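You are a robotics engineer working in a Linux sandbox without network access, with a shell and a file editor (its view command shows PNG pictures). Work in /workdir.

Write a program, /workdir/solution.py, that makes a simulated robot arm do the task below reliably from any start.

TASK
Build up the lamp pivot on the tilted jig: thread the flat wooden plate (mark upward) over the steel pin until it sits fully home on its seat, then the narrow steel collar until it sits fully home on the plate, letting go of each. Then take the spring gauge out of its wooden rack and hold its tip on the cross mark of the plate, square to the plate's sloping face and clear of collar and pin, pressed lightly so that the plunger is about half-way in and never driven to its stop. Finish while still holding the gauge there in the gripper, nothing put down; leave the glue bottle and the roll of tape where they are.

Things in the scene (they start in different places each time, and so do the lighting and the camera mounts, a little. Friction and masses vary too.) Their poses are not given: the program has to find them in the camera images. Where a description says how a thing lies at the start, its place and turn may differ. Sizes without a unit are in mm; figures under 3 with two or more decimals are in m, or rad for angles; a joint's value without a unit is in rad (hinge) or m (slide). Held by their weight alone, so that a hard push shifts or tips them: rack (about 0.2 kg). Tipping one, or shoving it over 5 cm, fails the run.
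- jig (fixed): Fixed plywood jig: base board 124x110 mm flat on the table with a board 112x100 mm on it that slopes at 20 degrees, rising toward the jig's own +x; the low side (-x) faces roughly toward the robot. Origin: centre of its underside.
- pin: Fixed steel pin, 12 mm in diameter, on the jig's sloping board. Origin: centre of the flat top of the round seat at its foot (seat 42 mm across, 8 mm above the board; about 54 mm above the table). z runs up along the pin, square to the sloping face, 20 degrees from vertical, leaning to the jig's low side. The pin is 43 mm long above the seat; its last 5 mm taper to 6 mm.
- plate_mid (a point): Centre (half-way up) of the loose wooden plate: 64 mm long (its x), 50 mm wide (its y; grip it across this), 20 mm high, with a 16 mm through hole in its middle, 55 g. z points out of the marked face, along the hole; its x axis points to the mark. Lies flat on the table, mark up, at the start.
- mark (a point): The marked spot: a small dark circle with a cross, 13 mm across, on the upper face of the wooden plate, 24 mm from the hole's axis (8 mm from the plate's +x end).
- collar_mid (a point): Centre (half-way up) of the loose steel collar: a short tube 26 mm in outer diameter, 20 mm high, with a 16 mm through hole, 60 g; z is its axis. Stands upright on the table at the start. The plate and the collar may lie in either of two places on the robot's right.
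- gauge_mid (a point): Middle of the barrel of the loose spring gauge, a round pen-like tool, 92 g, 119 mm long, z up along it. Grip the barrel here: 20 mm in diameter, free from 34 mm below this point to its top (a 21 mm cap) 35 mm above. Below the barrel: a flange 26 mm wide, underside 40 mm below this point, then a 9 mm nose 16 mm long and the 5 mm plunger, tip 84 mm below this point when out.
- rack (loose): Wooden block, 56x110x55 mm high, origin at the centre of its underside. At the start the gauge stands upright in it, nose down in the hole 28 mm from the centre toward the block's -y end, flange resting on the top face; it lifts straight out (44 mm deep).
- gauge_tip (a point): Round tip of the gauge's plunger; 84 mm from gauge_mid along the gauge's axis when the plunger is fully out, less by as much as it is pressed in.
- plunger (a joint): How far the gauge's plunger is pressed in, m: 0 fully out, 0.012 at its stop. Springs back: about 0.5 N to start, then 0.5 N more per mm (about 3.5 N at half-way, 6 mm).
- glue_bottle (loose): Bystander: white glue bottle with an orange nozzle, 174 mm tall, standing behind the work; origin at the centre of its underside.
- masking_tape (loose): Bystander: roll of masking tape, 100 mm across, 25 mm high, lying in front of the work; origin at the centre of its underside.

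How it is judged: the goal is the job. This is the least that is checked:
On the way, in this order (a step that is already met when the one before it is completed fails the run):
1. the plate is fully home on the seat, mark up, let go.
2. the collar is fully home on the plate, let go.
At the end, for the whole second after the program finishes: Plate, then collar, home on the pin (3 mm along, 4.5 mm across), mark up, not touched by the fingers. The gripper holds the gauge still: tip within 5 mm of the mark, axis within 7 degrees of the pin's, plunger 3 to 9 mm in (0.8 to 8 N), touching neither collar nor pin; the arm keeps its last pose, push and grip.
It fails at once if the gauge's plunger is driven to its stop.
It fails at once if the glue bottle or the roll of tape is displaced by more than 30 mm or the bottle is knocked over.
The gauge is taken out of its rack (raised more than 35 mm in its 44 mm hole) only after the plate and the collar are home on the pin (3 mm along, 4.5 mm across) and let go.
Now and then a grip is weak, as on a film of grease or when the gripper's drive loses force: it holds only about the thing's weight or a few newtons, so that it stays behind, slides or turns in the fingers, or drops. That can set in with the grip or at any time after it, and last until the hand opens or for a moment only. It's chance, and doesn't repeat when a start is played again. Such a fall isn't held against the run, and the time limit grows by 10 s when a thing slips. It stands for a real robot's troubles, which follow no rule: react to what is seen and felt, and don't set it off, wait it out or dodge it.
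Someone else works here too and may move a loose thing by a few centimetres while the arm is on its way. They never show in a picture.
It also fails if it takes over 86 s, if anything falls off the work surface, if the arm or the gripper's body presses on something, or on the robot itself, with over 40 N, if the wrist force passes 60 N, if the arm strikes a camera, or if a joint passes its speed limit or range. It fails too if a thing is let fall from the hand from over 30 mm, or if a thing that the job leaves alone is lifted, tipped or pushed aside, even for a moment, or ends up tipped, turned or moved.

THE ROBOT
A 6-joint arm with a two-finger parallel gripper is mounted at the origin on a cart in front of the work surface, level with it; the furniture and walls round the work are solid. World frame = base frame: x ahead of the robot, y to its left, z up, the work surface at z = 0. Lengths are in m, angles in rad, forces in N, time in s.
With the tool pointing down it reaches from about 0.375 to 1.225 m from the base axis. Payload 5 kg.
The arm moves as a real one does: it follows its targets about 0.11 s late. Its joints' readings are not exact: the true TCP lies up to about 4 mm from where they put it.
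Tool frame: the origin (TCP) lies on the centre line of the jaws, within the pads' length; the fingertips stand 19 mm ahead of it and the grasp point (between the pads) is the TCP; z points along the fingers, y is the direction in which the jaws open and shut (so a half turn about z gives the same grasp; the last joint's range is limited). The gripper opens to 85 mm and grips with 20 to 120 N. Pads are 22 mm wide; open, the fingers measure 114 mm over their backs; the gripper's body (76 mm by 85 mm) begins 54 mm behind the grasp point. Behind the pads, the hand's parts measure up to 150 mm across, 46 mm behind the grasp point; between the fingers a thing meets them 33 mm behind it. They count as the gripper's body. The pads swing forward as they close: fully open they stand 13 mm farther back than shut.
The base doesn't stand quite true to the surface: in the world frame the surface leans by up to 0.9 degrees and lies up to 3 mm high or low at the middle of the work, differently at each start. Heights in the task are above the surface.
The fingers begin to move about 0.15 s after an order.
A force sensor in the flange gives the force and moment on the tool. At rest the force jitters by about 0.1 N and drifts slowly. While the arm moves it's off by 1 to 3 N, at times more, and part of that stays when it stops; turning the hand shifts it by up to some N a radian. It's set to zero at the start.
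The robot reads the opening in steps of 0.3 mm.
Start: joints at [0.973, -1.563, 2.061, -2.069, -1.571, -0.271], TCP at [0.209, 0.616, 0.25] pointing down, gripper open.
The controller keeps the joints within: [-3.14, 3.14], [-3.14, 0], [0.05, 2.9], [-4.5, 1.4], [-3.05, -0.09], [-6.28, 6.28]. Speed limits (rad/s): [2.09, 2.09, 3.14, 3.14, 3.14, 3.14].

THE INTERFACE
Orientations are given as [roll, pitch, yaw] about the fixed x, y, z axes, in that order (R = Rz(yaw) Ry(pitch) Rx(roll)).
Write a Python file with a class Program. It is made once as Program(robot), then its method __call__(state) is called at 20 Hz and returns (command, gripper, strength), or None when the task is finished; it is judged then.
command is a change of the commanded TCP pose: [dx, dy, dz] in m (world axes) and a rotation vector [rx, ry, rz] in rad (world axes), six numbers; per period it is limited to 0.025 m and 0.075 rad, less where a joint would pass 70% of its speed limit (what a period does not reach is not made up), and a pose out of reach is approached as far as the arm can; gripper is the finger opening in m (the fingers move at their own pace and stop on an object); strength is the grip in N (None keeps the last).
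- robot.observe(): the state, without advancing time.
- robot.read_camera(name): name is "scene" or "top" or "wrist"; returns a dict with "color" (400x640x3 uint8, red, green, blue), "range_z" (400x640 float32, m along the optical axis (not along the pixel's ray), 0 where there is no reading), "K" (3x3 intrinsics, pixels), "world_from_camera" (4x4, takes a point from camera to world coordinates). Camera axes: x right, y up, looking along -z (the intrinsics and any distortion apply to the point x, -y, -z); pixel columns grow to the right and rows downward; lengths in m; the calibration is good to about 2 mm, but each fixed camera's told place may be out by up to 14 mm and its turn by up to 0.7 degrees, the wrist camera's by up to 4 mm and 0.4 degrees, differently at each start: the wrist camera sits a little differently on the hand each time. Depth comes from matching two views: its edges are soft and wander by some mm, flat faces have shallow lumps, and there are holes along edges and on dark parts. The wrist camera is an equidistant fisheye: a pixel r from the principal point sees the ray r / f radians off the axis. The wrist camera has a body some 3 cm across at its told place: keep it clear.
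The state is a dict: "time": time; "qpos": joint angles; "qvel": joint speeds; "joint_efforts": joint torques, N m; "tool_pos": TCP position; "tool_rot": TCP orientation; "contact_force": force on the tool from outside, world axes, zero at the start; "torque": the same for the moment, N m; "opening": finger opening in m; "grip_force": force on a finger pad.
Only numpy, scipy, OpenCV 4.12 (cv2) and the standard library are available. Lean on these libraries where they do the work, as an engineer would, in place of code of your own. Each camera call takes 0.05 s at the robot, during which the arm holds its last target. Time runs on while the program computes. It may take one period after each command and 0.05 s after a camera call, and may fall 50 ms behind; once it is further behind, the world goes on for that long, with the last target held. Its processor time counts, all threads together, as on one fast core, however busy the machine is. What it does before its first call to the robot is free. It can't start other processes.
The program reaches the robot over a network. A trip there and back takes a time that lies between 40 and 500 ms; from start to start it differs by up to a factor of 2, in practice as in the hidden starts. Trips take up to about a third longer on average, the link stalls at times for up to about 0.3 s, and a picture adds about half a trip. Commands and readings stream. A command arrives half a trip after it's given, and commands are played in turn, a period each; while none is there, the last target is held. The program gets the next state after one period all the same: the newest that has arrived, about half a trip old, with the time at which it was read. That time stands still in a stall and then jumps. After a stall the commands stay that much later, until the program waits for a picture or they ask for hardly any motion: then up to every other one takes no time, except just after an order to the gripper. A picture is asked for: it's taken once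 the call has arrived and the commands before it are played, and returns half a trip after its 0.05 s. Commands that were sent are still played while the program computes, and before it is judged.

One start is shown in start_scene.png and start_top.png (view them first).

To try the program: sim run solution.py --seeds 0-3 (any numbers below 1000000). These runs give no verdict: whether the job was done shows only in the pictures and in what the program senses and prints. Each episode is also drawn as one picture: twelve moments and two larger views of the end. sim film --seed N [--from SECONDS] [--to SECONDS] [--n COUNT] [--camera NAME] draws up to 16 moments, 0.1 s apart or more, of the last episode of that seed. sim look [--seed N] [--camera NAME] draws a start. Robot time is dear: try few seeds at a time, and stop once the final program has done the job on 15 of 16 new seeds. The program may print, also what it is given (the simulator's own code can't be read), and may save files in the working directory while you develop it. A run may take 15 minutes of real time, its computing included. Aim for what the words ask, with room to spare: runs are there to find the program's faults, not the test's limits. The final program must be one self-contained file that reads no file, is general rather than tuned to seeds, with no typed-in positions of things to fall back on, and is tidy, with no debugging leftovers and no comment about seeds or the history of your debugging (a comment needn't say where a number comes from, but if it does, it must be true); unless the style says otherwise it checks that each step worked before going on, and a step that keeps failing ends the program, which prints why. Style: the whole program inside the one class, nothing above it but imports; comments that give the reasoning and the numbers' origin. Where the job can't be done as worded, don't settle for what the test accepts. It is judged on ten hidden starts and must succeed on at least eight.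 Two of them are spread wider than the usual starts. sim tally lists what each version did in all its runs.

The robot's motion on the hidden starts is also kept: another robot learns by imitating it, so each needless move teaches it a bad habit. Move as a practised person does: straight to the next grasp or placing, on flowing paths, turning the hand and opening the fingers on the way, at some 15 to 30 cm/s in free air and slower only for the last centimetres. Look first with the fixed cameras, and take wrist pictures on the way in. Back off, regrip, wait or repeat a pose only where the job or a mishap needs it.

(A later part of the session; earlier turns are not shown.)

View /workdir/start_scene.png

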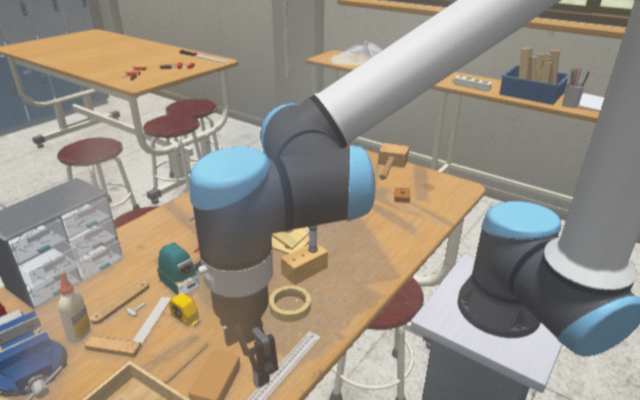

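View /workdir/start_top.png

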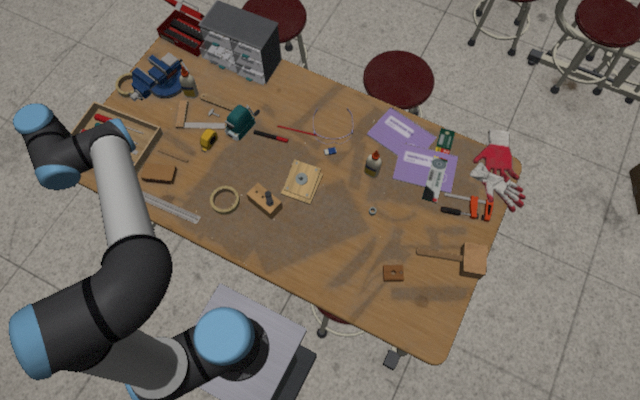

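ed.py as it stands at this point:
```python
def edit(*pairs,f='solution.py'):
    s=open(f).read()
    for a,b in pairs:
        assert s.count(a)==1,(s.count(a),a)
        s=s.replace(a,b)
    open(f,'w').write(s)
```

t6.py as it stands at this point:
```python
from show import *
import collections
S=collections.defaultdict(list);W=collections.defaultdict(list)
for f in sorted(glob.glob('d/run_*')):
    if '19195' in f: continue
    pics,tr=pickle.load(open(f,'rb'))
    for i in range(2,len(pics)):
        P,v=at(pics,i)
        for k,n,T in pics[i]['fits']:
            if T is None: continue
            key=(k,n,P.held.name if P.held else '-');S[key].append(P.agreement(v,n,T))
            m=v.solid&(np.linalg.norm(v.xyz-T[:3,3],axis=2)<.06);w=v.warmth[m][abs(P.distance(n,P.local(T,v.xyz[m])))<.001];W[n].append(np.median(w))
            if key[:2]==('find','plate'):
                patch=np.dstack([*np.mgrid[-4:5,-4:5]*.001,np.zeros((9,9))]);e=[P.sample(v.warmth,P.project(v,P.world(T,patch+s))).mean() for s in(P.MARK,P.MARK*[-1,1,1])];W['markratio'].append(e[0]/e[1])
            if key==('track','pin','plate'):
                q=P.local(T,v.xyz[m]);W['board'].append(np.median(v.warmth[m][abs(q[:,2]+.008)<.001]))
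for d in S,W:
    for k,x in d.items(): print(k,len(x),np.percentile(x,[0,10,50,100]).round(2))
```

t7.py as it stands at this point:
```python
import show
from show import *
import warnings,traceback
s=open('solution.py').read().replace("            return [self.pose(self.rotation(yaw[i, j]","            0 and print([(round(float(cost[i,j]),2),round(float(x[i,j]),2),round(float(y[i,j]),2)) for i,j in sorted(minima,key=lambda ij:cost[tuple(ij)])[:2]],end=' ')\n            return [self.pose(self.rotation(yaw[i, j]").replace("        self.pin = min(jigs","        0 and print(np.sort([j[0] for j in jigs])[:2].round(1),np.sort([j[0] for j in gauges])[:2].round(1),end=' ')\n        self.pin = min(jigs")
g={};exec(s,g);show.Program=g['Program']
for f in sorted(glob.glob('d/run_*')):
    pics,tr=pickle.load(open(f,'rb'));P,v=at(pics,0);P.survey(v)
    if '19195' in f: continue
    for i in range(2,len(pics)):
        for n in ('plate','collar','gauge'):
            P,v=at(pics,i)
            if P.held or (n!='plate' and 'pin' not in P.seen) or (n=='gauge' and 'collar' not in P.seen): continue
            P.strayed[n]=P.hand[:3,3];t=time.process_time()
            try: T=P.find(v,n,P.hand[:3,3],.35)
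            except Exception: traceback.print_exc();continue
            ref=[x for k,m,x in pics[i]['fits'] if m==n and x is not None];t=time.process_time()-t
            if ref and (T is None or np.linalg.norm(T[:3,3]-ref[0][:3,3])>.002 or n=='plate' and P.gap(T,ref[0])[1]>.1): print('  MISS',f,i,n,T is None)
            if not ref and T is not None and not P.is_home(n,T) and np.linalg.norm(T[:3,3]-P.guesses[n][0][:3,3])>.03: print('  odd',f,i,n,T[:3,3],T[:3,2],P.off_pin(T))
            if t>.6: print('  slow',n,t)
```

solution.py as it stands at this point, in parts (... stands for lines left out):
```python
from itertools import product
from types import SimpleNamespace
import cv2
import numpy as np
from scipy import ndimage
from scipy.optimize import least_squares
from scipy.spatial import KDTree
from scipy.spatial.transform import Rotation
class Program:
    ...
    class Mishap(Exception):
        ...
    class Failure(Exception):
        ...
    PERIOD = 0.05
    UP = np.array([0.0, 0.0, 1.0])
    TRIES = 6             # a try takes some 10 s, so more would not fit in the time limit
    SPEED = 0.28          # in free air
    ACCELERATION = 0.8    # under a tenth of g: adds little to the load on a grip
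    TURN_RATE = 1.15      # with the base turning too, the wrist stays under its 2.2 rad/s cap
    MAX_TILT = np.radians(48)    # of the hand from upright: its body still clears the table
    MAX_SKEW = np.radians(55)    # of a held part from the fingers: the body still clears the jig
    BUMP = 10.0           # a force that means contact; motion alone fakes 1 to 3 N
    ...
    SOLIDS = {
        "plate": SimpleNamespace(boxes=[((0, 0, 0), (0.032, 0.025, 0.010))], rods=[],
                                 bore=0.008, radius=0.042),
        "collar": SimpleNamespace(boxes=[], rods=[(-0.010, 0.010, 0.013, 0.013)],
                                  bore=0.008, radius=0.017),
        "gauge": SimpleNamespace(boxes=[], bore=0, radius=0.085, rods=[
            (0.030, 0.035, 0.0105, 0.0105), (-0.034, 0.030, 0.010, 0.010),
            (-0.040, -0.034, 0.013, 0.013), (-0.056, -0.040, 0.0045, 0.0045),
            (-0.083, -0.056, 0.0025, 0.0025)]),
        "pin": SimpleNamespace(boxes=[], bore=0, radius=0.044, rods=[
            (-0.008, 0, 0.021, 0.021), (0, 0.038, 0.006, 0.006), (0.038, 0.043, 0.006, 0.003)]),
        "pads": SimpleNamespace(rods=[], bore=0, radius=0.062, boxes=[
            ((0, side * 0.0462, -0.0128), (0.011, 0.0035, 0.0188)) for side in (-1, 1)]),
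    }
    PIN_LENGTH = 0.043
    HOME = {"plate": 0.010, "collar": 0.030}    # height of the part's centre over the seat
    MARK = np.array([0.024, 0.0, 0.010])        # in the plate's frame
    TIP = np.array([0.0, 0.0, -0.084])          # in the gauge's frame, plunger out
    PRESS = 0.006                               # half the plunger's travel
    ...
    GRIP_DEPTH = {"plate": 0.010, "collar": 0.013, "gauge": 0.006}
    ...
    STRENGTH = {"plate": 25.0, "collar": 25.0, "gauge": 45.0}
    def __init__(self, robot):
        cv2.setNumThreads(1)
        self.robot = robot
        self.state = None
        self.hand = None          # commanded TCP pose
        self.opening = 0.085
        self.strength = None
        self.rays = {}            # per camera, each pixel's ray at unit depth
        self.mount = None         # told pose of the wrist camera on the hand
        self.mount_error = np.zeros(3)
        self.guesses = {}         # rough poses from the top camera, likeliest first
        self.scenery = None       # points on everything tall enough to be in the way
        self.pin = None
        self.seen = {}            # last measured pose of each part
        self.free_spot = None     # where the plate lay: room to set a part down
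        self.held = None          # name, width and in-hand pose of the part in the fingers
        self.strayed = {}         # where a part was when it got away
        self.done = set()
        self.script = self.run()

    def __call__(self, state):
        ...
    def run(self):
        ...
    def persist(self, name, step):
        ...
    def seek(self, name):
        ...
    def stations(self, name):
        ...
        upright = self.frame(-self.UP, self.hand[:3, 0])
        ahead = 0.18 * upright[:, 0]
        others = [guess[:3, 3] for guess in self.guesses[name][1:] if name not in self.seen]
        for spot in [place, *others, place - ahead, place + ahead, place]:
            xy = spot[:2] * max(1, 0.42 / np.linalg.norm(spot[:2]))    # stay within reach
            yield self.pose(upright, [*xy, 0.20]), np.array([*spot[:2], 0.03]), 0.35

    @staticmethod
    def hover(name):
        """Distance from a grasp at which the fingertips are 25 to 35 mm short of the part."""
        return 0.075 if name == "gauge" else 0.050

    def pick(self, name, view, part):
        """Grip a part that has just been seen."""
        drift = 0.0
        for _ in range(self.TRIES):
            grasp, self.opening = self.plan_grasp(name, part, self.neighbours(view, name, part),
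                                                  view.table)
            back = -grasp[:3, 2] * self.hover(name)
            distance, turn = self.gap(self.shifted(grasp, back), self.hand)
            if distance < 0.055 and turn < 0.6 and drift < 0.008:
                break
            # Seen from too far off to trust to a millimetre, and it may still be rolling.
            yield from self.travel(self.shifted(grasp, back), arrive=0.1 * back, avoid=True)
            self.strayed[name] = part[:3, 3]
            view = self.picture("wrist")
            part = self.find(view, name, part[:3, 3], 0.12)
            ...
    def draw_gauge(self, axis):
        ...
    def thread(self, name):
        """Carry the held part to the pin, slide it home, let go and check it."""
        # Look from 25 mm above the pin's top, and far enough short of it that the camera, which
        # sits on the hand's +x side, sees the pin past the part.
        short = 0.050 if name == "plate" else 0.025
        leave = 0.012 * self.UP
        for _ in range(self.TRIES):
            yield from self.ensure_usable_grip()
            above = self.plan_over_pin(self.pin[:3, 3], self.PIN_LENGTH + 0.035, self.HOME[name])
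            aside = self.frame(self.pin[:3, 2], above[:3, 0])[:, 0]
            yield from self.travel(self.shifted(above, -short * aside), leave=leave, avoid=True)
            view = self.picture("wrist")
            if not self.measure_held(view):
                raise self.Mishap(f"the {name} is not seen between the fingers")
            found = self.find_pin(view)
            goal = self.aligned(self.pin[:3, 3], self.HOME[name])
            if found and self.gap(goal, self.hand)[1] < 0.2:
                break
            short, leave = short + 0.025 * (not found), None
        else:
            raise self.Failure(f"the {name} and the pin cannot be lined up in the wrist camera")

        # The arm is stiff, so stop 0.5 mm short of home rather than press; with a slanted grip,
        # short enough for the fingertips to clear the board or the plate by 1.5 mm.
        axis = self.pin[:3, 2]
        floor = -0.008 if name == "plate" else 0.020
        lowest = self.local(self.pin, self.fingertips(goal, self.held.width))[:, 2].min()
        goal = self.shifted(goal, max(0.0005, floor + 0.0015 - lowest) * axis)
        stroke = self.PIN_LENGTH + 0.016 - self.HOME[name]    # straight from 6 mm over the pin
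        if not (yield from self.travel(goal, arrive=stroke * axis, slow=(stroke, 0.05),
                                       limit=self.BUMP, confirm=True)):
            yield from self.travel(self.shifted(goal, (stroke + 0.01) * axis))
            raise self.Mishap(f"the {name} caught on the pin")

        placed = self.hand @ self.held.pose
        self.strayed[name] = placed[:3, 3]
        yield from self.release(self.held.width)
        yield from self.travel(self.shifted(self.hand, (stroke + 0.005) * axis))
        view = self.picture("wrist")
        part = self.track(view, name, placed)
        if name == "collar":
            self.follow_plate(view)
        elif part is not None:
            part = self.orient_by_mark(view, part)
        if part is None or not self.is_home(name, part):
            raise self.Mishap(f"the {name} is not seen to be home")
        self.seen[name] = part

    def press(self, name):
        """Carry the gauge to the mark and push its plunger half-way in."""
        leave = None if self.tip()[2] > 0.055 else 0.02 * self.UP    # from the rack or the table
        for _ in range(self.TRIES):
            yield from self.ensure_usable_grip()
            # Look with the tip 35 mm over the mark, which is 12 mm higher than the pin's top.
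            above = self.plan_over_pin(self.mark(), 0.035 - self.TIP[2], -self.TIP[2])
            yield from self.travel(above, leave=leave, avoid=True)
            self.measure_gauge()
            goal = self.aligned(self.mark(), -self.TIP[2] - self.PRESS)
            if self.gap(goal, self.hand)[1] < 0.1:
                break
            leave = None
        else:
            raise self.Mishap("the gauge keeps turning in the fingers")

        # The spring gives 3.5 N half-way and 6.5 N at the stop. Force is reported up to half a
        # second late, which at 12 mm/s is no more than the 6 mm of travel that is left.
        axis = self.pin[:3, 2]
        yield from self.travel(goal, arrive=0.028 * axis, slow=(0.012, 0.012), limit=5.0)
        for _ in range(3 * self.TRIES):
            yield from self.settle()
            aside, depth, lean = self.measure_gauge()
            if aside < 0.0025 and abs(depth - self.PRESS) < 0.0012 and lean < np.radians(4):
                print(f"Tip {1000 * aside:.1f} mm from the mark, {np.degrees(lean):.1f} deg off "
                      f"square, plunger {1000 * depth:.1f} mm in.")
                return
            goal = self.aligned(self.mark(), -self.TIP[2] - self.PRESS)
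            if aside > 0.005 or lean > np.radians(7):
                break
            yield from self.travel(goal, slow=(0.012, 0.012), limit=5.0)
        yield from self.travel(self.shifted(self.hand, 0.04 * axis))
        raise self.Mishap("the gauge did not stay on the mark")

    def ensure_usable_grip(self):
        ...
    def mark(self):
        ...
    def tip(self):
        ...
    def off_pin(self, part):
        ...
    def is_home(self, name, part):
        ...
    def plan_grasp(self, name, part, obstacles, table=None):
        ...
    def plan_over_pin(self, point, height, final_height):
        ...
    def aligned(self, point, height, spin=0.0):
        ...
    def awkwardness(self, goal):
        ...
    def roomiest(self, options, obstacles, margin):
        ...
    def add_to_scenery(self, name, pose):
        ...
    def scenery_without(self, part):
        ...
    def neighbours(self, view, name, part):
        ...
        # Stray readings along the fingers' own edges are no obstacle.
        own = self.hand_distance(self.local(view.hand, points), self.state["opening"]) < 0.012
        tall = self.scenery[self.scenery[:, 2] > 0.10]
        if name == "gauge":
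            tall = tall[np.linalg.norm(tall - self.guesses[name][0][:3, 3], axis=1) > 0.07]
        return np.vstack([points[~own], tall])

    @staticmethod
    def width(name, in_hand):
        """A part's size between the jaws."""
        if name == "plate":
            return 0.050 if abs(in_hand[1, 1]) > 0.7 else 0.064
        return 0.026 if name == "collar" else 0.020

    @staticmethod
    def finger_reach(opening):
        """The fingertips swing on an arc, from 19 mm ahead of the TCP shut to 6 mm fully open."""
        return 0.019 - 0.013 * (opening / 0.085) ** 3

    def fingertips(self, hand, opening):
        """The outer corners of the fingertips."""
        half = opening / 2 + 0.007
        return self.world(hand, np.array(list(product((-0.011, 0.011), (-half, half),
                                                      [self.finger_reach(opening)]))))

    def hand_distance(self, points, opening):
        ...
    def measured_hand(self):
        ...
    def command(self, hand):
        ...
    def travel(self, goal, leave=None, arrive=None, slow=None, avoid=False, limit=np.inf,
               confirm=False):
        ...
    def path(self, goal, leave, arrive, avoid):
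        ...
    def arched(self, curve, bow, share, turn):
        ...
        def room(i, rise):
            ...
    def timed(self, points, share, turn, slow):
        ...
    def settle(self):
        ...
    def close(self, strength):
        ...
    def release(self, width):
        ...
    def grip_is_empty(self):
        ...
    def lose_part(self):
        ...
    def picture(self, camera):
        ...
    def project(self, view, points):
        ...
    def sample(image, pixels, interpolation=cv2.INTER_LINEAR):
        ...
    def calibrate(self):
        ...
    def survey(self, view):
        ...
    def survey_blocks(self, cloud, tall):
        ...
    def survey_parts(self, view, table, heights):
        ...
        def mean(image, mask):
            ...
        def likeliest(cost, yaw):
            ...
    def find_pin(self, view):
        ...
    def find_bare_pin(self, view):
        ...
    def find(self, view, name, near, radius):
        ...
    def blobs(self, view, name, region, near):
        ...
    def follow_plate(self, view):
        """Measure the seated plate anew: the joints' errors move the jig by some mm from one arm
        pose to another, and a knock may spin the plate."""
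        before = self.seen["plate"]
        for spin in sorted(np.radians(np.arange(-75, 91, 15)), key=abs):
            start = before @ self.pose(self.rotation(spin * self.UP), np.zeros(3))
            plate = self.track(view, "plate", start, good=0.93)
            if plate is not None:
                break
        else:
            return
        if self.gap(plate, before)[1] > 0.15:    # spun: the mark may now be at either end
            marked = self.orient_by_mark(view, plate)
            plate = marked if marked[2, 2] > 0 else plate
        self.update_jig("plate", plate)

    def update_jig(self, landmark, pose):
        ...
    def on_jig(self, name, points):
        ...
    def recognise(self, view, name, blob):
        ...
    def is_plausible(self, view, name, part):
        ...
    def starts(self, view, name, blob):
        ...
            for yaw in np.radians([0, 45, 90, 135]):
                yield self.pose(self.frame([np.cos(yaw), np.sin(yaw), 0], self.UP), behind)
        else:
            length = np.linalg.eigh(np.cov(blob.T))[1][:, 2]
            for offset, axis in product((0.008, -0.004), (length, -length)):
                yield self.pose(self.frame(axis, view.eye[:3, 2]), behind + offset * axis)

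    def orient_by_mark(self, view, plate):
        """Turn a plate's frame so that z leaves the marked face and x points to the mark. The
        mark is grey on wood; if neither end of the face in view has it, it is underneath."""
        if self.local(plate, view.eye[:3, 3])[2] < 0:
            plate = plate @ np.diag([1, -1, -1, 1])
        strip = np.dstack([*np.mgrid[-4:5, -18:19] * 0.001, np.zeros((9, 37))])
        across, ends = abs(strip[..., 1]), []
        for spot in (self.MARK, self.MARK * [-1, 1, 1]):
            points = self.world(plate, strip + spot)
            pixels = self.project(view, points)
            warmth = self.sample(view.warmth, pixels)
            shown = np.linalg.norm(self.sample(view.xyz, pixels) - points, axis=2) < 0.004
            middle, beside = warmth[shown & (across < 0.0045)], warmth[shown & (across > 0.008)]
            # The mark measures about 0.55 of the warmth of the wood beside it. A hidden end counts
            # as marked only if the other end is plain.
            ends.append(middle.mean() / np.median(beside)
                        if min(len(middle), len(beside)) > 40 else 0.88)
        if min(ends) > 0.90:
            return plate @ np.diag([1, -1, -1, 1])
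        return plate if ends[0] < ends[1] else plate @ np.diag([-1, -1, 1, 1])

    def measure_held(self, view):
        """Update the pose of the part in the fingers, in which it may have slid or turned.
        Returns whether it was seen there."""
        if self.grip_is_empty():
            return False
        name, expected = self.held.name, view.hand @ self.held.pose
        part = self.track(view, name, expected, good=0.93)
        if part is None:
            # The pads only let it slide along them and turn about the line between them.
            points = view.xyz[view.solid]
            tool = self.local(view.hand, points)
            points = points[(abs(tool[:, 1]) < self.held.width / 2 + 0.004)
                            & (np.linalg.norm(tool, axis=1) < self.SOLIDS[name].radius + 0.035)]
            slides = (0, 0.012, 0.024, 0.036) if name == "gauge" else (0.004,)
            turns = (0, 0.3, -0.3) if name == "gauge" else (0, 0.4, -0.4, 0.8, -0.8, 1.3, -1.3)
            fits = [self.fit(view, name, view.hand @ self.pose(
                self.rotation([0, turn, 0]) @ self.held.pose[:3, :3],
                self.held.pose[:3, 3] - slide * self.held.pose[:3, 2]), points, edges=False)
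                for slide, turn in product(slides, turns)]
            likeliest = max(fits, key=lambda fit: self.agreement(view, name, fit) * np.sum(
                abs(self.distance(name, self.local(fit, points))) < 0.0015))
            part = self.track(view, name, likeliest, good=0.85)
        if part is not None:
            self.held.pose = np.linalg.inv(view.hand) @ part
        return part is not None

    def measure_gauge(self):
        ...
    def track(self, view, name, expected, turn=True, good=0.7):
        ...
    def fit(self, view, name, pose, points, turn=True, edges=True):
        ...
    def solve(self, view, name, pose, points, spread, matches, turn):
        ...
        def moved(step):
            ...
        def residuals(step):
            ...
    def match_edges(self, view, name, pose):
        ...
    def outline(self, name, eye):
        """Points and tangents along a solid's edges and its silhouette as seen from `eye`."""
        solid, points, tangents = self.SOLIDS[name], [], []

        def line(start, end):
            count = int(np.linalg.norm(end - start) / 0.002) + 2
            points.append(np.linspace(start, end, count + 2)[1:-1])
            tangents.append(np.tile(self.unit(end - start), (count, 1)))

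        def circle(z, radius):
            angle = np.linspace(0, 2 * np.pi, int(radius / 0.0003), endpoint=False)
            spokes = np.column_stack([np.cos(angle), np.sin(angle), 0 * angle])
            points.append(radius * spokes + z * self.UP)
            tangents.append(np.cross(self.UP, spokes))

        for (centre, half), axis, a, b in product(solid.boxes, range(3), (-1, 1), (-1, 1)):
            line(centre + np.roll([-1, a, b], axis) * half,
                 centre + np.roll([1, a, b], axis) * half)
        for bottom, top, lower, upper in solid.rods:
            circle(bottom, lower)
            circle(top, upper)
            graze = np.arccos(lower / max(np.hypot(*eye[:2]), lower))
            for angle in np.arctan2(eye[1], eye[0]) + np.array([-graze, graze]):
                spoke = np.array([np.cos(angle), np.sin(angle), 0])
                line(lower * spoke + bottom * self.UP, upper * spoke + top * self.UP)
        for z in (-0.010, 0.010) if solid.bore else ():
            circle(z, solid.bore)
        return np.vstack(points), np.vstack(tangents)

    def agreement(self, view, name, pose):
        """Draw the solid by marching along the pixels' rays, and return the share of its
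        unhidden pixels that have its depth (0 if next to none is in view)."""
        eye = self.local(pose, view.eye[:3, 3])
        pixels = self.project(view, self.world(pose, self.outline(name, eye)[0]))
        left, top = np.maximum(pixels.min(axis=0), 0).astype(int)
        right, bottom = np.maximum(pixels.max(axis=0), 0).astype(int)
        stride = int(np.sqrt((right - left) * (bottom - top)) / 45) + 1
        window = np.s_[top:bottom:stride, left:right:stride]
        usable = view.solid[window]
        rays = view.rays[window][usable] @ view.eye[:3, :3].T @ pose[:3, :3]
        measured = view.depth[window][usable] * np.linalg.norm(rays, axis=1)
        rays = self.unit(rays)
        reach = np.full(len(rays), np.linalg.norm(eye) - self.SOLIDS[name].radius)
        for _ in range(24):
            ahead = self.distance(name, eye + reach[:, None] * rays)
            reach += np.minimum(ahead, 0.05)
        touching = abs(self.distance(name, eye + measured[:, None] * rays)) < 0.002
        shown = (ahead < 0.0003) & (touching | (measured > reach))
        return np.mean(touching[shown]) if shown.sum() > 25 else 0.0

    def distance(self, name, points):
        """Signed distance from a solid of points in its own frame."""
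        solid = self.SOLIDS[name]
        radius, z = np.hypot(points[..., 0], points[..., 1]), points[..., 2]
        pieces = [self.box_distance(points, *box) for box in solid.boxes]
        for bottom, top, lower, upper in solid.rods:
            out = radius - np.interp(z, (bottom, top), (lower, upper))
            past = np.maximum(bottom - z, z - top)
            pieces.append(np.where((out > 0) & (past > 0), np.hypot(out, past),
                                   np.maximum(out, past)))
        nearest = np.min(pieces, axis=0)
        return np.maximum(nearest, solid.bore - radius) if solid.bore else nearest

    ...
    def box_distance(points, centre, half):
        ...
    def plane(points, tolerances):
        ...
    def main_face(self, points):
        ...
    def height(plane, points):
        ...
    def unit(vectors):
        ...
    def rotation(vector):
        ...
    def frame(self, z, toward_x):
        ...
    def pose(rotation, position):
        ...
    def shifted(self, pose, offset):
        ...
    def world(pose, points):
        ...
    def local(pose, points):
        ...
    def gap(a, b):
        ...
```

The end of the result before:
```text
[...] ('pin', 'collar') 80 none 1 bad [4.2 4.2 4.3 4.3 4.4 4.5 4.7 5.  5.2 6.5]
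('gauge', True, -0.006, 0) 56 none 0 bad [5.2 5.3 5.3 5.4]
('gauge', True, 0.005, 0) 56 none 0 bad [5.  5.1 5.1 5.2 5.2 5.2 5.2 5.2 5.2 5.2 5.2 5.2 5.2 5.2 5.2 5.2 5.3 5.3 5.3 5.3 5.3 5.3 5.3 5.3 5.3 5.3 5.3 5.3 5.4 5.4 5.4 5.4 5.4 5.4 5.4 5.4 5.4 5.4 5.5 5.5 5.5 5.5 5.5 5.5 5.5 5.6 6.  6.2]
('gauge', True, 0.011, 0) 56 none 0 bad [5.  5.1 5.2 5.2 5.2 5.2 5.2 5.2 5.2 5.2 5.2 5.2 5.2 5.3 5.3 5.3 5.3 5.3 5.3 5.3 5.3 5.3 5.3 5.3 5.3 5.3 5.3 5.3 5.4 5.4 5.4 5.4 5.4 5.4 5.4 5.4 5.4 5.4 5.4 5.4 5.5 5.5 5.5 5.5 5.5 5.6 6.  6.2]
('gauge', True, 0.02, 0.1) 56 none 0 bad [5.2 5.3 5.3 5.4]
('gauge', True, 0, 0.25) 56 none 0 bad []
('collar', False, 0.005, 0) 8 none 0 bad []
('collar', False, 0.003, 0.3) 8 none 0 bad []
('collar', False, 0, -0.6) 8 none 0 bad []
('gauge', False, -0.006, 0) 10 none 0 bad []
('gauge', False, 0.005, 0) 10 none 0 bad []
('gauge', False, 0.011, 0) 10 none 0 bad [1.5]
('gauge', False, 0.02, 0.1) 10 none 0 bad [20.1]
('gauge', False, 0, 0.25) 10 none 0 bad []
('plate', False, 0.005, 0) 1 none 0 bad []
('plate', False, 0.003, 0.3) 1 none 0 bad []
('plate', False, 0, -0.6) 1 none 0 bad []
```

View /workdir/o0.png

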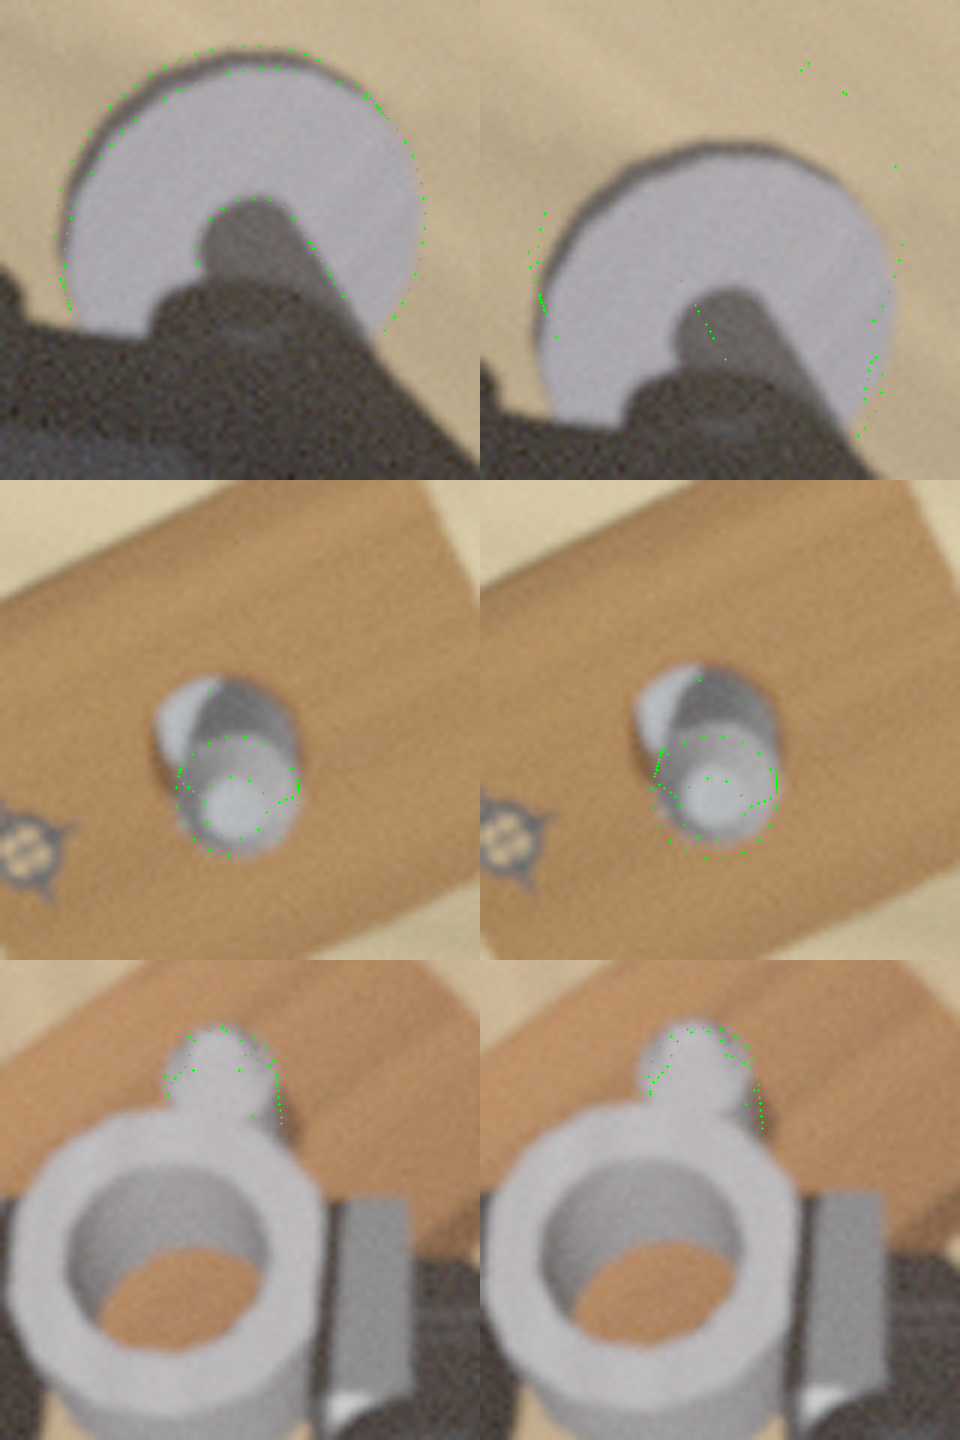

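```bash
cd /workdir; export OMP_NUM_THREADS=1 OPENBLAS_NUM_THREADS=1; python3 - <<'E'
from ed import edit
edit(("""        for bottom, top, lower, upper in solid.rods:
            out = radius - np.interp(z, (bottom, top), (lower, upper))
            past = np.maximum(bottom - z, z - top)
            pieces.append(np.where((out > 0) & (past > 0), np.hypot(out, past),
                                   np.maximum(out, past)))
""","""        if solid.rods:
            pieces.append(self.rods_distance(radius, z, solid.rods))
"""),
("""    @staticmethod
    def plane(""","""    @staticmethod
    def rods_distance(radius, z, rods):
        \"\"\"Signed distance from the outer profile of a stack of rods. Taken rod by rod, the
        faces where they meet would count as surface, and a fit could settle on one.\"\"\"
        wall = np.array([corner for bottom, top, lower, upper in sorted(rods)
                         for corner in (complex(lower, bottom), complex(upper, top))])
        corners = np.r_[1j * wall[0].imag, wall, 1j * wall[-1].imag]    # as radius + i z
        sides, offsets = np.diff(corners), (radius + 1j * z)[..., None] - corners[:-1]
        along = np.clip((offsets * sides.conj()).real / (abs(sides) ** 2 + 1e-18), 0, 1)
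        inside = radius < np.interp(z, wall.imag, wall.real, left=0, right=0)
        return np.where(inside, -1, 1) * abs(offsets - along * sides).min(axis=-1)

    @staticmethod
    def plane("""),
("""        touching = abs(self.distance(name, eye + measured[:, None] * rays)) < 0.002
""","""        # Within 2 mm of the surface, and of its near side: 5 mm allows for grazing rays.
        touching = ((abs(self.distance(name, eye + measured[:, None] * rays)) < 0.002)
                    & (abs(measured - reach) < 0.005))
"""))
E
(python3 t9.py 0 > a0.txt 2>&1 & python3 t9.py .55 > a1.txt 2>&1 & python3 t10.py > a2.txt 2>&1 & python3 t6.py >a3.txt 2>&1; wait); tail -n 40 a0.txt a1.txt a2.txt a3.txt| cut -c1-150
```

```text
==> a0.txt <==
NONE d/run_15447.pkl 10 find collar
off d/run_19195.pkl 10 find collar 0.2 4.8
NONE d/run_19195.pkl 14 track pin
off d/run_19195.pkl 21 track plate 0.2 179.5
off d/run_26970.pkl 12 find gauge 4.0 0.9
off d/run_50204.pkl 15 track plate 2.5 176.0
off d/run_50204.pkl 24 track plate 0.8 179.3
off d/run_50204.pkl 25 find gauge 5.0 0.7
off d/run_50204.pkl 26 find gauge 5.2 0.6
off d/run_83913.pkl 17 track pin 4.4 0.0
off d/run_83913.pkl 17 find gauge 2.1 0.1
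off d/run_83913.pkl 18 find gauge 5.2 0.4
off d/run_84118.pkl 9 track collar 1.0 6.2
off d/run_86227.pkl 7 track collar 0.7 4.8
off d/run_86227.pkl 9 held gauge 5.1 0.7
off d/run_86456.pkl 11 held gauge 5.0 0.9
off d/run_86456.pkl 12 held gauge 5.0 0.9
off d/run_86456.pkl 13 held gauge 5.1 1.0
NONE d/run_94466.pkl 10 find collar
off d/run_94466.pkl 20 track plate 3.7 0.9
('find', 'plate') 34 min agree 1.00 max t 0.12
('held', 'plate') 20 min agree 1.00 max t 0.03
('track', 'pin') 53 min agree 0.94 max t 0.07
('track', 'plate') 79 min agree 0.99 max t 0.03
('find', 'collar') 35 min agree 0.79 max t 0.37
('held', 'collar') 25 min agree 1.00 max t 0.04
('track', 'collar') 20 min agree 0.89 max t 0.05
('find', 'gauge') 33 min agree 0.97 max t 0.66
('held', 'gauge') 66 min agree 1.00 max t 0.06

==> a1.txt <==
top d/run_15447.pkl collar [np.float64(0.41), np.float64(0.41), np.float64(0.0)]
NONE d/run_15447.pkl 10 find collar
off d/run_19195.pkl 10 find collar 0.2 4.8
NONE d/run_19195.pkl 14 track pin
off d/run_19195.pkl 21 track plate 0.4 179.4
off d/run_26970.pkl 12 find gauge 4.0 0.9
top d/run_50204.pkl collar [np.float64(0.35), np.float64(0.0), np.float64(0.26)]
off d/run_50204.pkl 15 track plate 2.3 176.4
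off d/run_50204.pkl 24 track plate 0.9 179.4
off d/run_50204.pkl 25 find gauge 5.0 0.7
off d/run_50204.pkl 26 find gauge 5.2 0.6
top d/run_59189.pkl collar [np.float64(0.38), np.float64(0.27), np.float64(0.0)]
top d/run_62288.pkl collar [np.float64(0.38), np.float64(0.0), np.float64(0.41)]
off d/run_83913.pkl 17 track pin 4.4 0.0
off d/run_83913.pkl 17 find gauge 2.2 0.2
off d/run_83913.pkl 18 find gauge 5.2 0.4
off d/run_84118.pkl 9 track collar 0.8 3.8
off d/run_86227.pkl 9 held gauge 5.1 0.8
off d/run_86456.pkl 11 held gauge 5.0 0.8
off d/run_86456.pkl 12 held gauge 5.0 0.9
off d/run_86456.pkl 13 held gauge 5.1 0.9
NONE d/run_94466.pkl 9 find collar
NONE d/run_94466.pkl 10 find collar
('find', 'plate') 34 min agree 1.00 max t 0.11
('held', 'plate') 20 min agree 1.00 max t 0.03
('track', 'pin') 53 min agree 0.94 max t 0.07
('track', 'plate') 79 min agree 0.99 max t 0.03
('find', 'collar') 34 min agree 0.96 max t 0.26
('held', 'collar') 25 min agree 1.00 max t 0.04
('track', 'collar') 20 min agree 0.95 max t 0.05
('find', 'gauge') 33 min agree 0.97 max t 0.64
('held', 'gauge') 66 min agree 1.00 max t 0.06

==> a2.txt <==
83913 True start [-0.7821  1.3627  0.756 ] new [0.1015 0.0409 0.0425] 0.9799196787148594 0.9819277108433735
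50204 True start [-7.7562  3.1447  0.6927] new [ 0.038  -0.0214 -0.0451] 1.0 1.0
19195 False start [-0.5775  0.8078 -3.0762] new [-0.5775  0.8078 -3.0762] 1.0 0.0
('plate', True, 0.005, 0) 19 none 0 bad []
('plate', True, 0.003, 0.3) 19 none 0 bad []
('plate', True, 0, -0.6) 19 none 0 bad []
('pin', 'plate') 80 none 0 bad []
('collar', True, 0.005, 0) 17 none 0 bad []
('collar', True, 0.003, 0.3) 17 none 0 bad []
('collar', True, 0, -0.6) 17 none 0 bad []
('pin', 'collar') 80 none 2 bad []
('gauge', True, -0.006, 0) 56 none 0 bad [5.2 5.3 5.3 5.4]
('gauge', True, 0.005, 0) 56 none 0 bad [5.2 5.3 5.3 5.4]
('gauge', True, 0.011, 0) 56 none 0 bad [5.2 5.2 5.3 5.3]
('gauge', True, 0.02, 0.1) 56 none 0 bad [5.2 5.3 5.3 5.4]
('gauge', True, 0, 0.25) 56 none 0 bad [5.2 5.2 5.3 5.4]
('collar', False, 0.005, 0) 8 none 0 bad []
('collar', False, 0.003, 0.3) 8 none 0 bad []
('collar', False, 0, -0.6) 8 none 0 bad []
('gauge', False, -0.006, 0) 10 none 0 bad []
('gauge', False, 0.005, 0) 10 none 0 bad []
('gauge', False, 0.011, 0) 10 none 0 bad [2.2]
('gauge', False, 0.02, 0.1) 10 none 0 bad [18.7]
('gauge', False, 0, 0.25) 10 none 0 bad []
('plate', False, 0.005, 0) 1 none 0 bad []
('plate', False, 0.003, 0.3) 1 none 0 bad []
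('plate', False, 0, -0.6) 1 none 0 bad []

==> a3.txt <==
('find', 'plate', '-') 31 [1. 1. 1. 1.]
('track', 'plate', 'plate') 19 [1. 1. 1. 1.]
('track', 'pin', 'plate') 19 [0.96 0.96 0.97 1.  ]
('track', 'plate', '-') 29 [0.95 0.99 1.   1.  ]
('find', 'collar', '-') 33 [0.14 0.98 1.   1.  ]
('track', 'collar', 'collar') 23 [1. 1. 1. 1.]
('track', 'pin', 'collar') 19 [0.96 0.99 1.   1.  ]
('track', 'collar', '-') 19 [0.98 0.99 0.99 1.  ]
('find', 'gauge', '-') 29 [0.83 0.94 0.99 1.  ]
('track', 'gauge', 'gauge') 62 [0.62 1.   1.   1.  ]
('track', 'plate', 'gauge') 42 [0.99 1.   1.   1.  ]
('track', 'pin', '-') 12 [0.47 0.96 0.99 1.  ]
plate 121 [0.35 0.36 0.39 0.43]
markratio 31 [0.09 0.51 0.56 1.01]
pin 50 [-0.05 -0.02 -0.    0.03]
board 19 [0.16 0.17 0.2  0.22]
collar 75 [-0.03 -0.02 -0.    0.05]
gauge 91 [-0.07 -0.03 -0.01  0.06]
```

```bash
cd /workdir; export OMP_NUM_THREADS=1 OPENBLAS_NUM_THREADS=1; python3 - <<'E'
from ed import edit
edit(("""        axis = self.pin[:3, 2]
        yield from self.travel(goal, arrive=0.028""","""        axis, unloaded, aim = self.pin[:3, 2], self.state["contact_force"], self.PRESS
        yield from self.travel(goal, arrive=0.028"""),
("""            if aside < 0.0025 and abs(depth - self.PRESS) < 0.0012""","""            # The force is only good to about 1 N, or 2 mm, so the picture sets the depth. But if
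            # the spring pushes clearly harder than the picture implies, favour the shallow side.
            force = (self.state["contact_force"] - unloaded) @ axis
            if force - (0.5 + 500 * depth) > 1.8:
                aim = self.PRESS - 0.002
            if aside < 0.0025 and abs(depth - aim) < 0.0009"""),
(" mm in.\")"," mm in, {force:.1f} N.\")"),
("""            goal = self.aligned(self.mark(), -self.TIP[2] - self.PRESS)
            if aside""","""            goal = self.aligned(self.mark(), -self.TIP[2] - aim)
            if aside"""),
("self.track(view, name, expected, good=0.93)","self.track(view, name, expected, good=0.98)"),
("likeliest, good=0.85","likeliest, good=0.90"),
("""        if self.gap(plate, before)[1] > 0.15:    # spun: the mark may now be at either end
            marked = self.orient_by_mark(view, plate)
            plate = marked if marked[2, 2] > 0 else plate
""","""        if self.mark_in_doubt or self.gap(plate, before)[1] > 0.15:    # it may be at either end
            ends = self.end_warmths(view, plate)
            self.mark_in_doubt = min(ends) > 0.80
            if ends[1] < min(ends[0], 0.90):
                plate = plate @ np.diag([-1, -1, 1, 1])
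"""),
("        self.done = set()\n","        self.mark_in_doubt = False\n        self.done = set()\n"))
s=open('solution.py').read()
a=s.index("    def orient_by_mark");b=s.index("    def measure_held")
s=s[:a]+'''    def orient_by_mark(self, view, plate):
        """Turn a plate's frame so that z leaves the marked face and x points to the mark. If
        neither end of the face in view has the mark, it is underneath."""
        if self.local(plate, view.eye[:3, 3])[2] < 0:
            plate = plate @ np.diag([1, -1, -1, 1])
        ends = self.end_warmths(view, plate)
        if min(ends) > 0.90:
            return plate @ np.diag([1, -1, -1, 1])
        return plate if ends[0] < ends[1] else plate @ np.diag([-1, -1, 1, 1])

    def end_warmths(self, view, plate):
        """Warmth where the mark would be at the +x and -x ends, as a share of that of the wood
        beside it. The grey mark measures about 0.55. A hidden end is given 0.88, so that it counts
        as marked only if the other end is plain."""
        strip = np.dstack([*np.mgrid[-4:5, -18:19] * 0.001, np.zeros((9, 37))])
        across, ends = abs(strip[..., 1]), []
        for spot in (self.MARK, self.MARK * [-1, 1, 1]):
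            points = self.world(plate, strip + spot)
            pixels = self.project(view, points)
            warmth = self.sample(view.warmth, pixels)
            shown = np.linalg.norm(self.sample(view.xyz, pixels) - points, axis=2) < 0.004
            middle, beside = warmth[shown & (across < 0.0045)], warmth[shown & (across > 0.008)]
            ends.append(middle.mean() / np.median(beside)
                        if min(len(middle), len(beside)) > 55 else 0.88)
        return ends

'''+s[b:]
open('solution.py','w').write(s)
E
sed -e 's/0 and print/print/g; s/P.survey(v)$/P.survey(v);print()/; s/if .19195. in f:/if 1:/' t7.py > t11.py; python3 t11.py; awk 'length>100' solution.py; sed -n 72,290p solution.py
```

```text
[1.7 6.3] [ 2.2 16.1] [(0.29, 0.55, -0.22), (0.48, 0.78, -0.47)] [(1.14, 0.44, -0.22), (1.71, 0.73, 0.07)] 
[1.8 6.2] [ 1.8 14.7] [(0.29, 0.5, -0.16), (0.8, 0.75, -0.5)] [(1.28, 0.56, -0.33), (1.78, 0.86, -0.06)] 
[1.2 7.2] [ 0.9 15.4] [(0.28, 0.38, -0.33), (0.74, 0.75, -0.5)] [(1.1, 0.59, -0.14), (1.88, 0.78, -0.43)] 
[1.5 6.1] [ 1.6 14.7] [(0.29, 0.57, -0.2), (0.76, 0.75, -0.52)] [(1.16, 0.58, -0.29), (1.86, 0.78, -0.44)] 
[0.7 6.2] [ 2.1 14.9] [(0.41, 0.6, -0.26), (0.73, 0.75, -0.52)] [(1.2, 0.43, -0.35), (1.84, 0.79, -0.12)] 
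[0.8 6.8] [ 1.6 15.6] [(0.34, 0.49, -0.13), (0.7, 0.76, -0.51)] [(1.15, 0.5, -0.27), (2.03, 0.78, -0.43)] 
[1.5 7.3] [ 1.7 17.4] [(0.3, 0.43, -0.3), (0.67, 0.74, -0.5)] [(1.18, 0.61, -0.23), (1.52, 0.83, 0.04)] 
[1.  6.8] [ 1.8 14. ] [(0.3, 0.58, -0.21), (0.61, 0.75, -0.5)] [(1.06, 0.44, -0.29), (2.12, 0.71, -0.43)] 
[0.5 6.7] [ 2.  16.5] [(0.36, 0.62, -0.15), (0.6, 0.77, -0.55)] [(1.27, 0.57, -0.29), (1.78, 0.79, -0.44)] 
[1.5 7. ] [ 1.4 23.1] [(0.36, 0.63, -0.2), (0.59, 0.75, -0.47)] [(1.14, 0.44, -0.18), (1.64, 0.72, 0.08)] 
[1.1 6.2] [ 1.8 10. ] [(0.32, 0.5, -0.27), (0.71, 0.75, -0.51)] [(1.22, 0.49, -0.16), (1.88, 0.84, 0.03)] 
[0.9 5.3] [ 1.3 13.6] [(0.37, 0.68, -0.17), (0.74, 0.79, -0.47)] [(1.16, 0.47, -0.22), (1.86, 0.75, 0.07)] 
[0.9 6. ] [ 3.3 16.3] [(0.38, 0.65, -0.29), (0.61, 0.76, -0.5)] [(1.18, 0.58, -0.21), (2.08, 0.82, -0.5)] 
[1.3 7.8] [ 0.7 18.3] [(0.3, 0.46, -0.22), (0.7, 0.34, 0.1)] [(1.03, 0.59, -0.23), (1.91, 0.36, 0.11)] 
[0.9 6.2] [ 1.  14.8] [(0.35, 0.42, -0.17), (0.83, 0.77, -0.45)] [(1.1, 0.65, -0.21), (1.92, 0.78, -0.41)] 
[1.3 8.1] [ 1.9 13.2] [(0.33, 0.37, -0.31), (0.6, 0.77, -0.54)] [(1.24, 0.63, -0.22), (2.06, 0.75, 0.05)] 
[0.7 7.4] [ 2.1 19.5] [(0.28, 0.4, -0.3), (0.9, 0.52, -0.39)] [(1.15, 0.54, -0.17), (2.1, 0.55, -0.07)] 
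[1.3 6.5] [ 2.6 14.8] [(0.31, 0.63, -0.2), (0.61, 0.76, -0.54)] [(1.29, 0.42, -0.29), (1.87, 0.78, -0.43)] 
[0.8 5.3] [ 0.9 15.2] [(0.37, 0.64, -0.28), (0.62, 0.78, -0.54)] [(1.11, 0.41, -0.2), (1.71, 0.81, 0.06)] 
[0.8 6.6] [ 2.2 15.7] [(0.32, 0.45, -0.2), (0.8, 0.28, -0.3)] [(1.17, 0.59, -0.25), (1.99, 0.73, -0.11)] 
        cv2.setNumThreads(1)
        self.robot = robot
        self.state = None
        self.hand = None          # commanded TCP pose
        self.opening = 0.085
        self.strength = None
        self.rays = {}            # per camera, each pixel's ray at unit depth
        self.mount = None         # told pose of the wrist camera on the hand
        self.mount_error = np.zeros(3)
        self.guesses = {}         # rough poses from the top camera, likeliest first
        self.scenery = None       # points on everything tall enough to be in the way
        self.pin = None
        self.seen = {}            # last measured pose of each part
        self.free_spot = None     # where the plate lay: room to set a part down
        self.held = None          # name, width and in-hand pose of the part in the fingers
        self.strayed = {}         # where a part was when it got away
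        self.mark_in_doubt = False
        self.done = set()
        self.script = self.run()

    def __call__(self, state):
        self.state = state
        return next(self.script, None)

    # ------------------------------------------------------------------ the job

    def run(self):
        self.hand = self.measured_hand()
        try:
            self.survey(self.picture("top"))
            self.calibrate()
            for name, step in (("plate", self.thread), ("collar", self.thread),
                               ("gauge", self.press)):
                yield from self.persist(name, step)
                self.done.add(name)
                self.add_to_scenery(name, self.seen[name])
            print("Done: plate and collar are home and the gauge is held on the mark.")
        except self.Failure as why:
            print(f"Stopped: {why}.")

    def persist(self, name, step):
        """Fetch a part and do its step, carrying on after a mishap from how things then lie."""
        for _ in range(self.TRIES):
            try:
                if self.grip_is_empty():
                    yield from self.lose_part()
                if not self.held:
                    view, part = yield from self.seek(name)
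                    if self.is_home(name, part):    # it fell down the pin by itself
                        return
                    yield from self.pick(name, view, part)
                yield from step(name)
                return
            except self.Mishap as why:
                print(f"{self.state['time']:.1f} s: {why}.")
        raise self.Failure(f"the {name} went wrong {self.TRIES} times")

    def seek(self, name):
        """Bring the wrist camera over a part; return the picture and the part's pose."""
        for station, near, radius in self.stations(name):
            yield from self.travel(station, avoid=True)
            view = self.picture("wrist")
            part = self.find(view, name, near, radius)
            if part is not None:
                return view, part
        raise self.Failure(f"the {name} is nowhere to be seen")

    def stations(self, name):
        """Yield (hand pose, place, radius) for one look after another, likeliest first."""
        if name not in self.strayed:
            # Stop just short of the likely grasp: the later the picture, the less can change.
            guess = self.guesses[name][0]
            grasp, self.opening = self.plan_grasp(name, guess, self.scenery_without(guess))
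            yield self.shifted(grasp, self.hover(name) * self.UP), guess[:3, 3], 0.10
        else:    # it is most likely still in view
            yield self.hand, self.strayed[name], 0.15
        # From 0.2 m up the view is some 0.35 m long, and centred 2 cm behind the TCP.
        place = self.strayed.get(name, self.guesses[name][0][:3, 3])
        upright = self.frame(-self.UP, self.hand[:3, 0])
        ahead = 0.18 * upright[:, 0]
        others = [guess[:3, 3] for guess in self.guesses[name][1:] if name not in self.seen]
        for spot in [place, *others, place - ahead, place + ahead, place]:
            xy = spot[:2] * max(1, 0.42 / np.linalg.norm(spot[:2]))    # stay within reach
            yield self.pose(upright, [*xy, 0.20]), np.array([*spot[:2], 0.03]), 0.35

    @staticmethod
    def hover(name):
        """Distance from a grasp at which the fingertips are 25 to 35 mm short of the part."""
        return 0.075 if name == "gauge" else 0.050

    def pick(self, name, view, part):
        """Grip a part that has just been seen."""
        drift = 0.0
        for _ in range(self.TRIES):
            grasp, self.opening = self.plan_grasp(name, part, self.neighbours(view, name, part),
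                                                  view.table)
            back = -grasp[:3, 2] * self.hover(name)
            distance, turn = self.gap(self.shifted(grasp, back), self.hand)
            if distance < 0.055 and turn < 0.6 and drift < 0.008:
                break
            # Seen from too far off to trust to a millimetre, and it may still be rolling.
            yield from self.travel(self.shifted(grasp, back), arrive=0.1 * back, avoid=True)
            self.strayed[name] = part[:3, 3]
            view = self.picture("wrist")
            part = self.find(view, name, part[:3, 3], 0.12)
            if part is None:
                raise self.Mishap(f"the {name} is no longer where it was seen")
            drift = np.linalg.norm(part[:3, 3] - self.strayed[name])
        else:
            raise self.Mishap(f"the {name} does not lie still")
        if self.free_spot is None:
            self.free_spot = part[:3, 3] - self.height(view.table, part[:3, 3]) * self.UP
        if name == "gauge":
            self.scenery = self.scenery_without(self.guesses[name][0])
        self.strayed[name] = part[:3, 3]

        if not (yield from self.travel(grasp, arrive=back * (1 - 0.025 / self.hover(name)),
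                                       slow=(0.02, 0.08), limit=self.BUMP)):
            yield from self.travel(self.shifted(self.hand, back))
            raise self.Mishap(f"the fingers met something on the way to the {name}")
        expected = self.width(name, np.linalg.inv(grasp) @ part)
        width = yield from self.close(self.STRENGTH[name])
        if abs(width - expected) > 0.004:
            yield from self.release(max(width, expected))
            yield from self.travel(self.shifted(self.hand, back))
            raise self.Mishap(f"the fingers shut to {1000 * width:.0f} mm, not on the {name}")
        in_hand = np.linalg.inv(grasp) @ part
        if name == "collar" and in_hand[2, 2] > 0:    # either end of the collar may be its top
            in_hand = in_hand @ np.diag([1, -1, -1, 1])
        self.held = SimpleNamespace(name=name, width=width, pose=in_hand)

        if name == "gauge" and part[2, 2] > 0.9:
            yield from self.draw_gauge(part[:3, 2])
        elif self.off_pin(part)[0] < 0.01:    # stuck part of the way down the pin
            rise = self.PIN_LENGTH + 0.015 - self.off_pin(part)[1]
            yield from self.travel(self.shifted(self.hand, max(rise, 0.005) * self.pin[:3, 2]))

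    def draw_gauge(self, axis):
        """Lift the gauge out of its 44 mm hole, and see that it came before moving sideways:
        a nose left in the hole would drag the rack over."""
        grasp, gripped = self.hand, self.held.pose
        yield from self.travel(self.shifted(grasp, 0.062 * axis))
        in_view = self.measure_held(self.picture("wrist"))
        slip = self.held.pose[2, 3] - gripped[2, 3]
        if not in_view or slip > 0.004 or self.state["grip_force"] < self.strength / 2:
            # It still hangs over its hole: lower it back, to 3 mm short, for a fresh grip. Held
            # as lightly as can be, it slides in the fingers should it land sooner.
            self.strength = 20.0
            yield from self.travel(self.shifted(grasp, (slip + 0.003) * axis), slow=(0.06, 0.06),
                                   limit=self.BUMP)
            yield from self.release(self.held.width)
            yield from self.travel(self.shifted(grasp, self.hover("gauge") * axis))
            raise self.Mishap("the grip on the gauge was weak, so it was put back")

    def thread(self, name):
        """Carry the held part to the pin, slide it home, let go and check it."""
        # Look from 25 mm above the pin's top, and far enough short of it that the camera, which
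        # sits on the hand's +x side, sees the pin past the part.
        short = 0.050 if name == "plate" else 0.025
        leave = 0.012 * self.UP
        for _ in range(self.TRIES):
            yield from self.ensure_usable_grip()
            above = self.plan_over_pin(self.pin[:3, 3], self.PIN_LENGTH + 0.035, self.HOME[name])
            aside = self.frame(self.pin[:3, 2], above[:3, 0])[:, 0]
            yield from self.travel(self.shifted(above, -short * aside), leave=leave, avoid=True)
            view = self.picture("wrist")
            if not self.measure_held(view):
                raise self.Mishap(f"the {name} is not seen between the fingers")
            found = self.find_pin(view)
            goal = self.aligned(self.pin[:3, 3], self.HOME[name])
            if found and self.gap(goal, self.hand)[1] < 0.2:
                break
            short, leave = short + 0.025 * (not found), None
        else:
            raise self.Failure(f"the {name} and the pin cannot be lined up in the wrist camera")

        # The arm is stiff, so stop 0.5 mm short of home rather than press; with a slanted grip,
        # short enough for the fingertips to clear the board or the plate by 1.5 mm.
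        axis = self.pin[:3, 2]
        floor = -0.008 if name == "plate" else 0.020
        lowest = self.local(self.pin, self.fingertips(goal, self.held.width))[:, 2].min()
        goal = self.shifted(goal, max(0.0005, floor + 0.0015 - lowest) * axis)
        stroke = self.PIN_LENGTH + 0.016 - self.HOME[name]    # straight from 6 mm over the pin
        if not (yield from self.travel(goal, arrive=stroke * axis, slow=(stroke, 0.05),
                                       limit=self.BUMP, confirm=True)):
            yield from self.travel(self.shifted(goal, (stroke + 0.01) * axis))
            raise self.Mishap(f"the {name} caught on the pin")

        placed = self.hand @ self.held.pose
        self.strayed[name] = placed[:3, 3]
        yield from self.release(self.held.width)
        yield from self.travel(self.shifted(self.hand, (stroke + 0.005) * axis))
        view = self.picture("wrist")
        part = self.track(view, name, placed)
        if name == "collar":
            self.follow_plate(view)
        elif part is not None:
            part = self.orient_by_mark(view, part)
        if part is None or not self.is_home(name, part):
            raise self.Mishap(f"the {name} is not seen to be home")
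        self.seen[name] = part

    def press(self, name):
        """Carry the gauge to the mark and push its plunger half-way in."""
        leave = None if self.tip()[2] > 0.055 else 0.02 * self.UP    # from the rack or the table
        for _ in range(self.TRIES):
            yield from self.ensure_usable_grip()
            # Look with the tip 35 mm over the mark, which is 12 mm higher than the pin's top.
            above = self.plan_over_pin(self.mark(), 0.035 - self.TIP[2], -self.TIP[2])
            yield from self.travel(above, leave=leave, avoid=True)
            self.measure_gauge()
            goal = self.aligned(self.mark(), -self.TIP[2] - self.PRESS)
            if self.gap(goal, self.hand)[1] < 0.1:
                break
            leave = None
        else:
            raise self.Mishap("the gauge keeps turning in the fingers")

        # The spring gives 3.5 N half-way and 6.5 N at the stop. Force is reported up to half a
```

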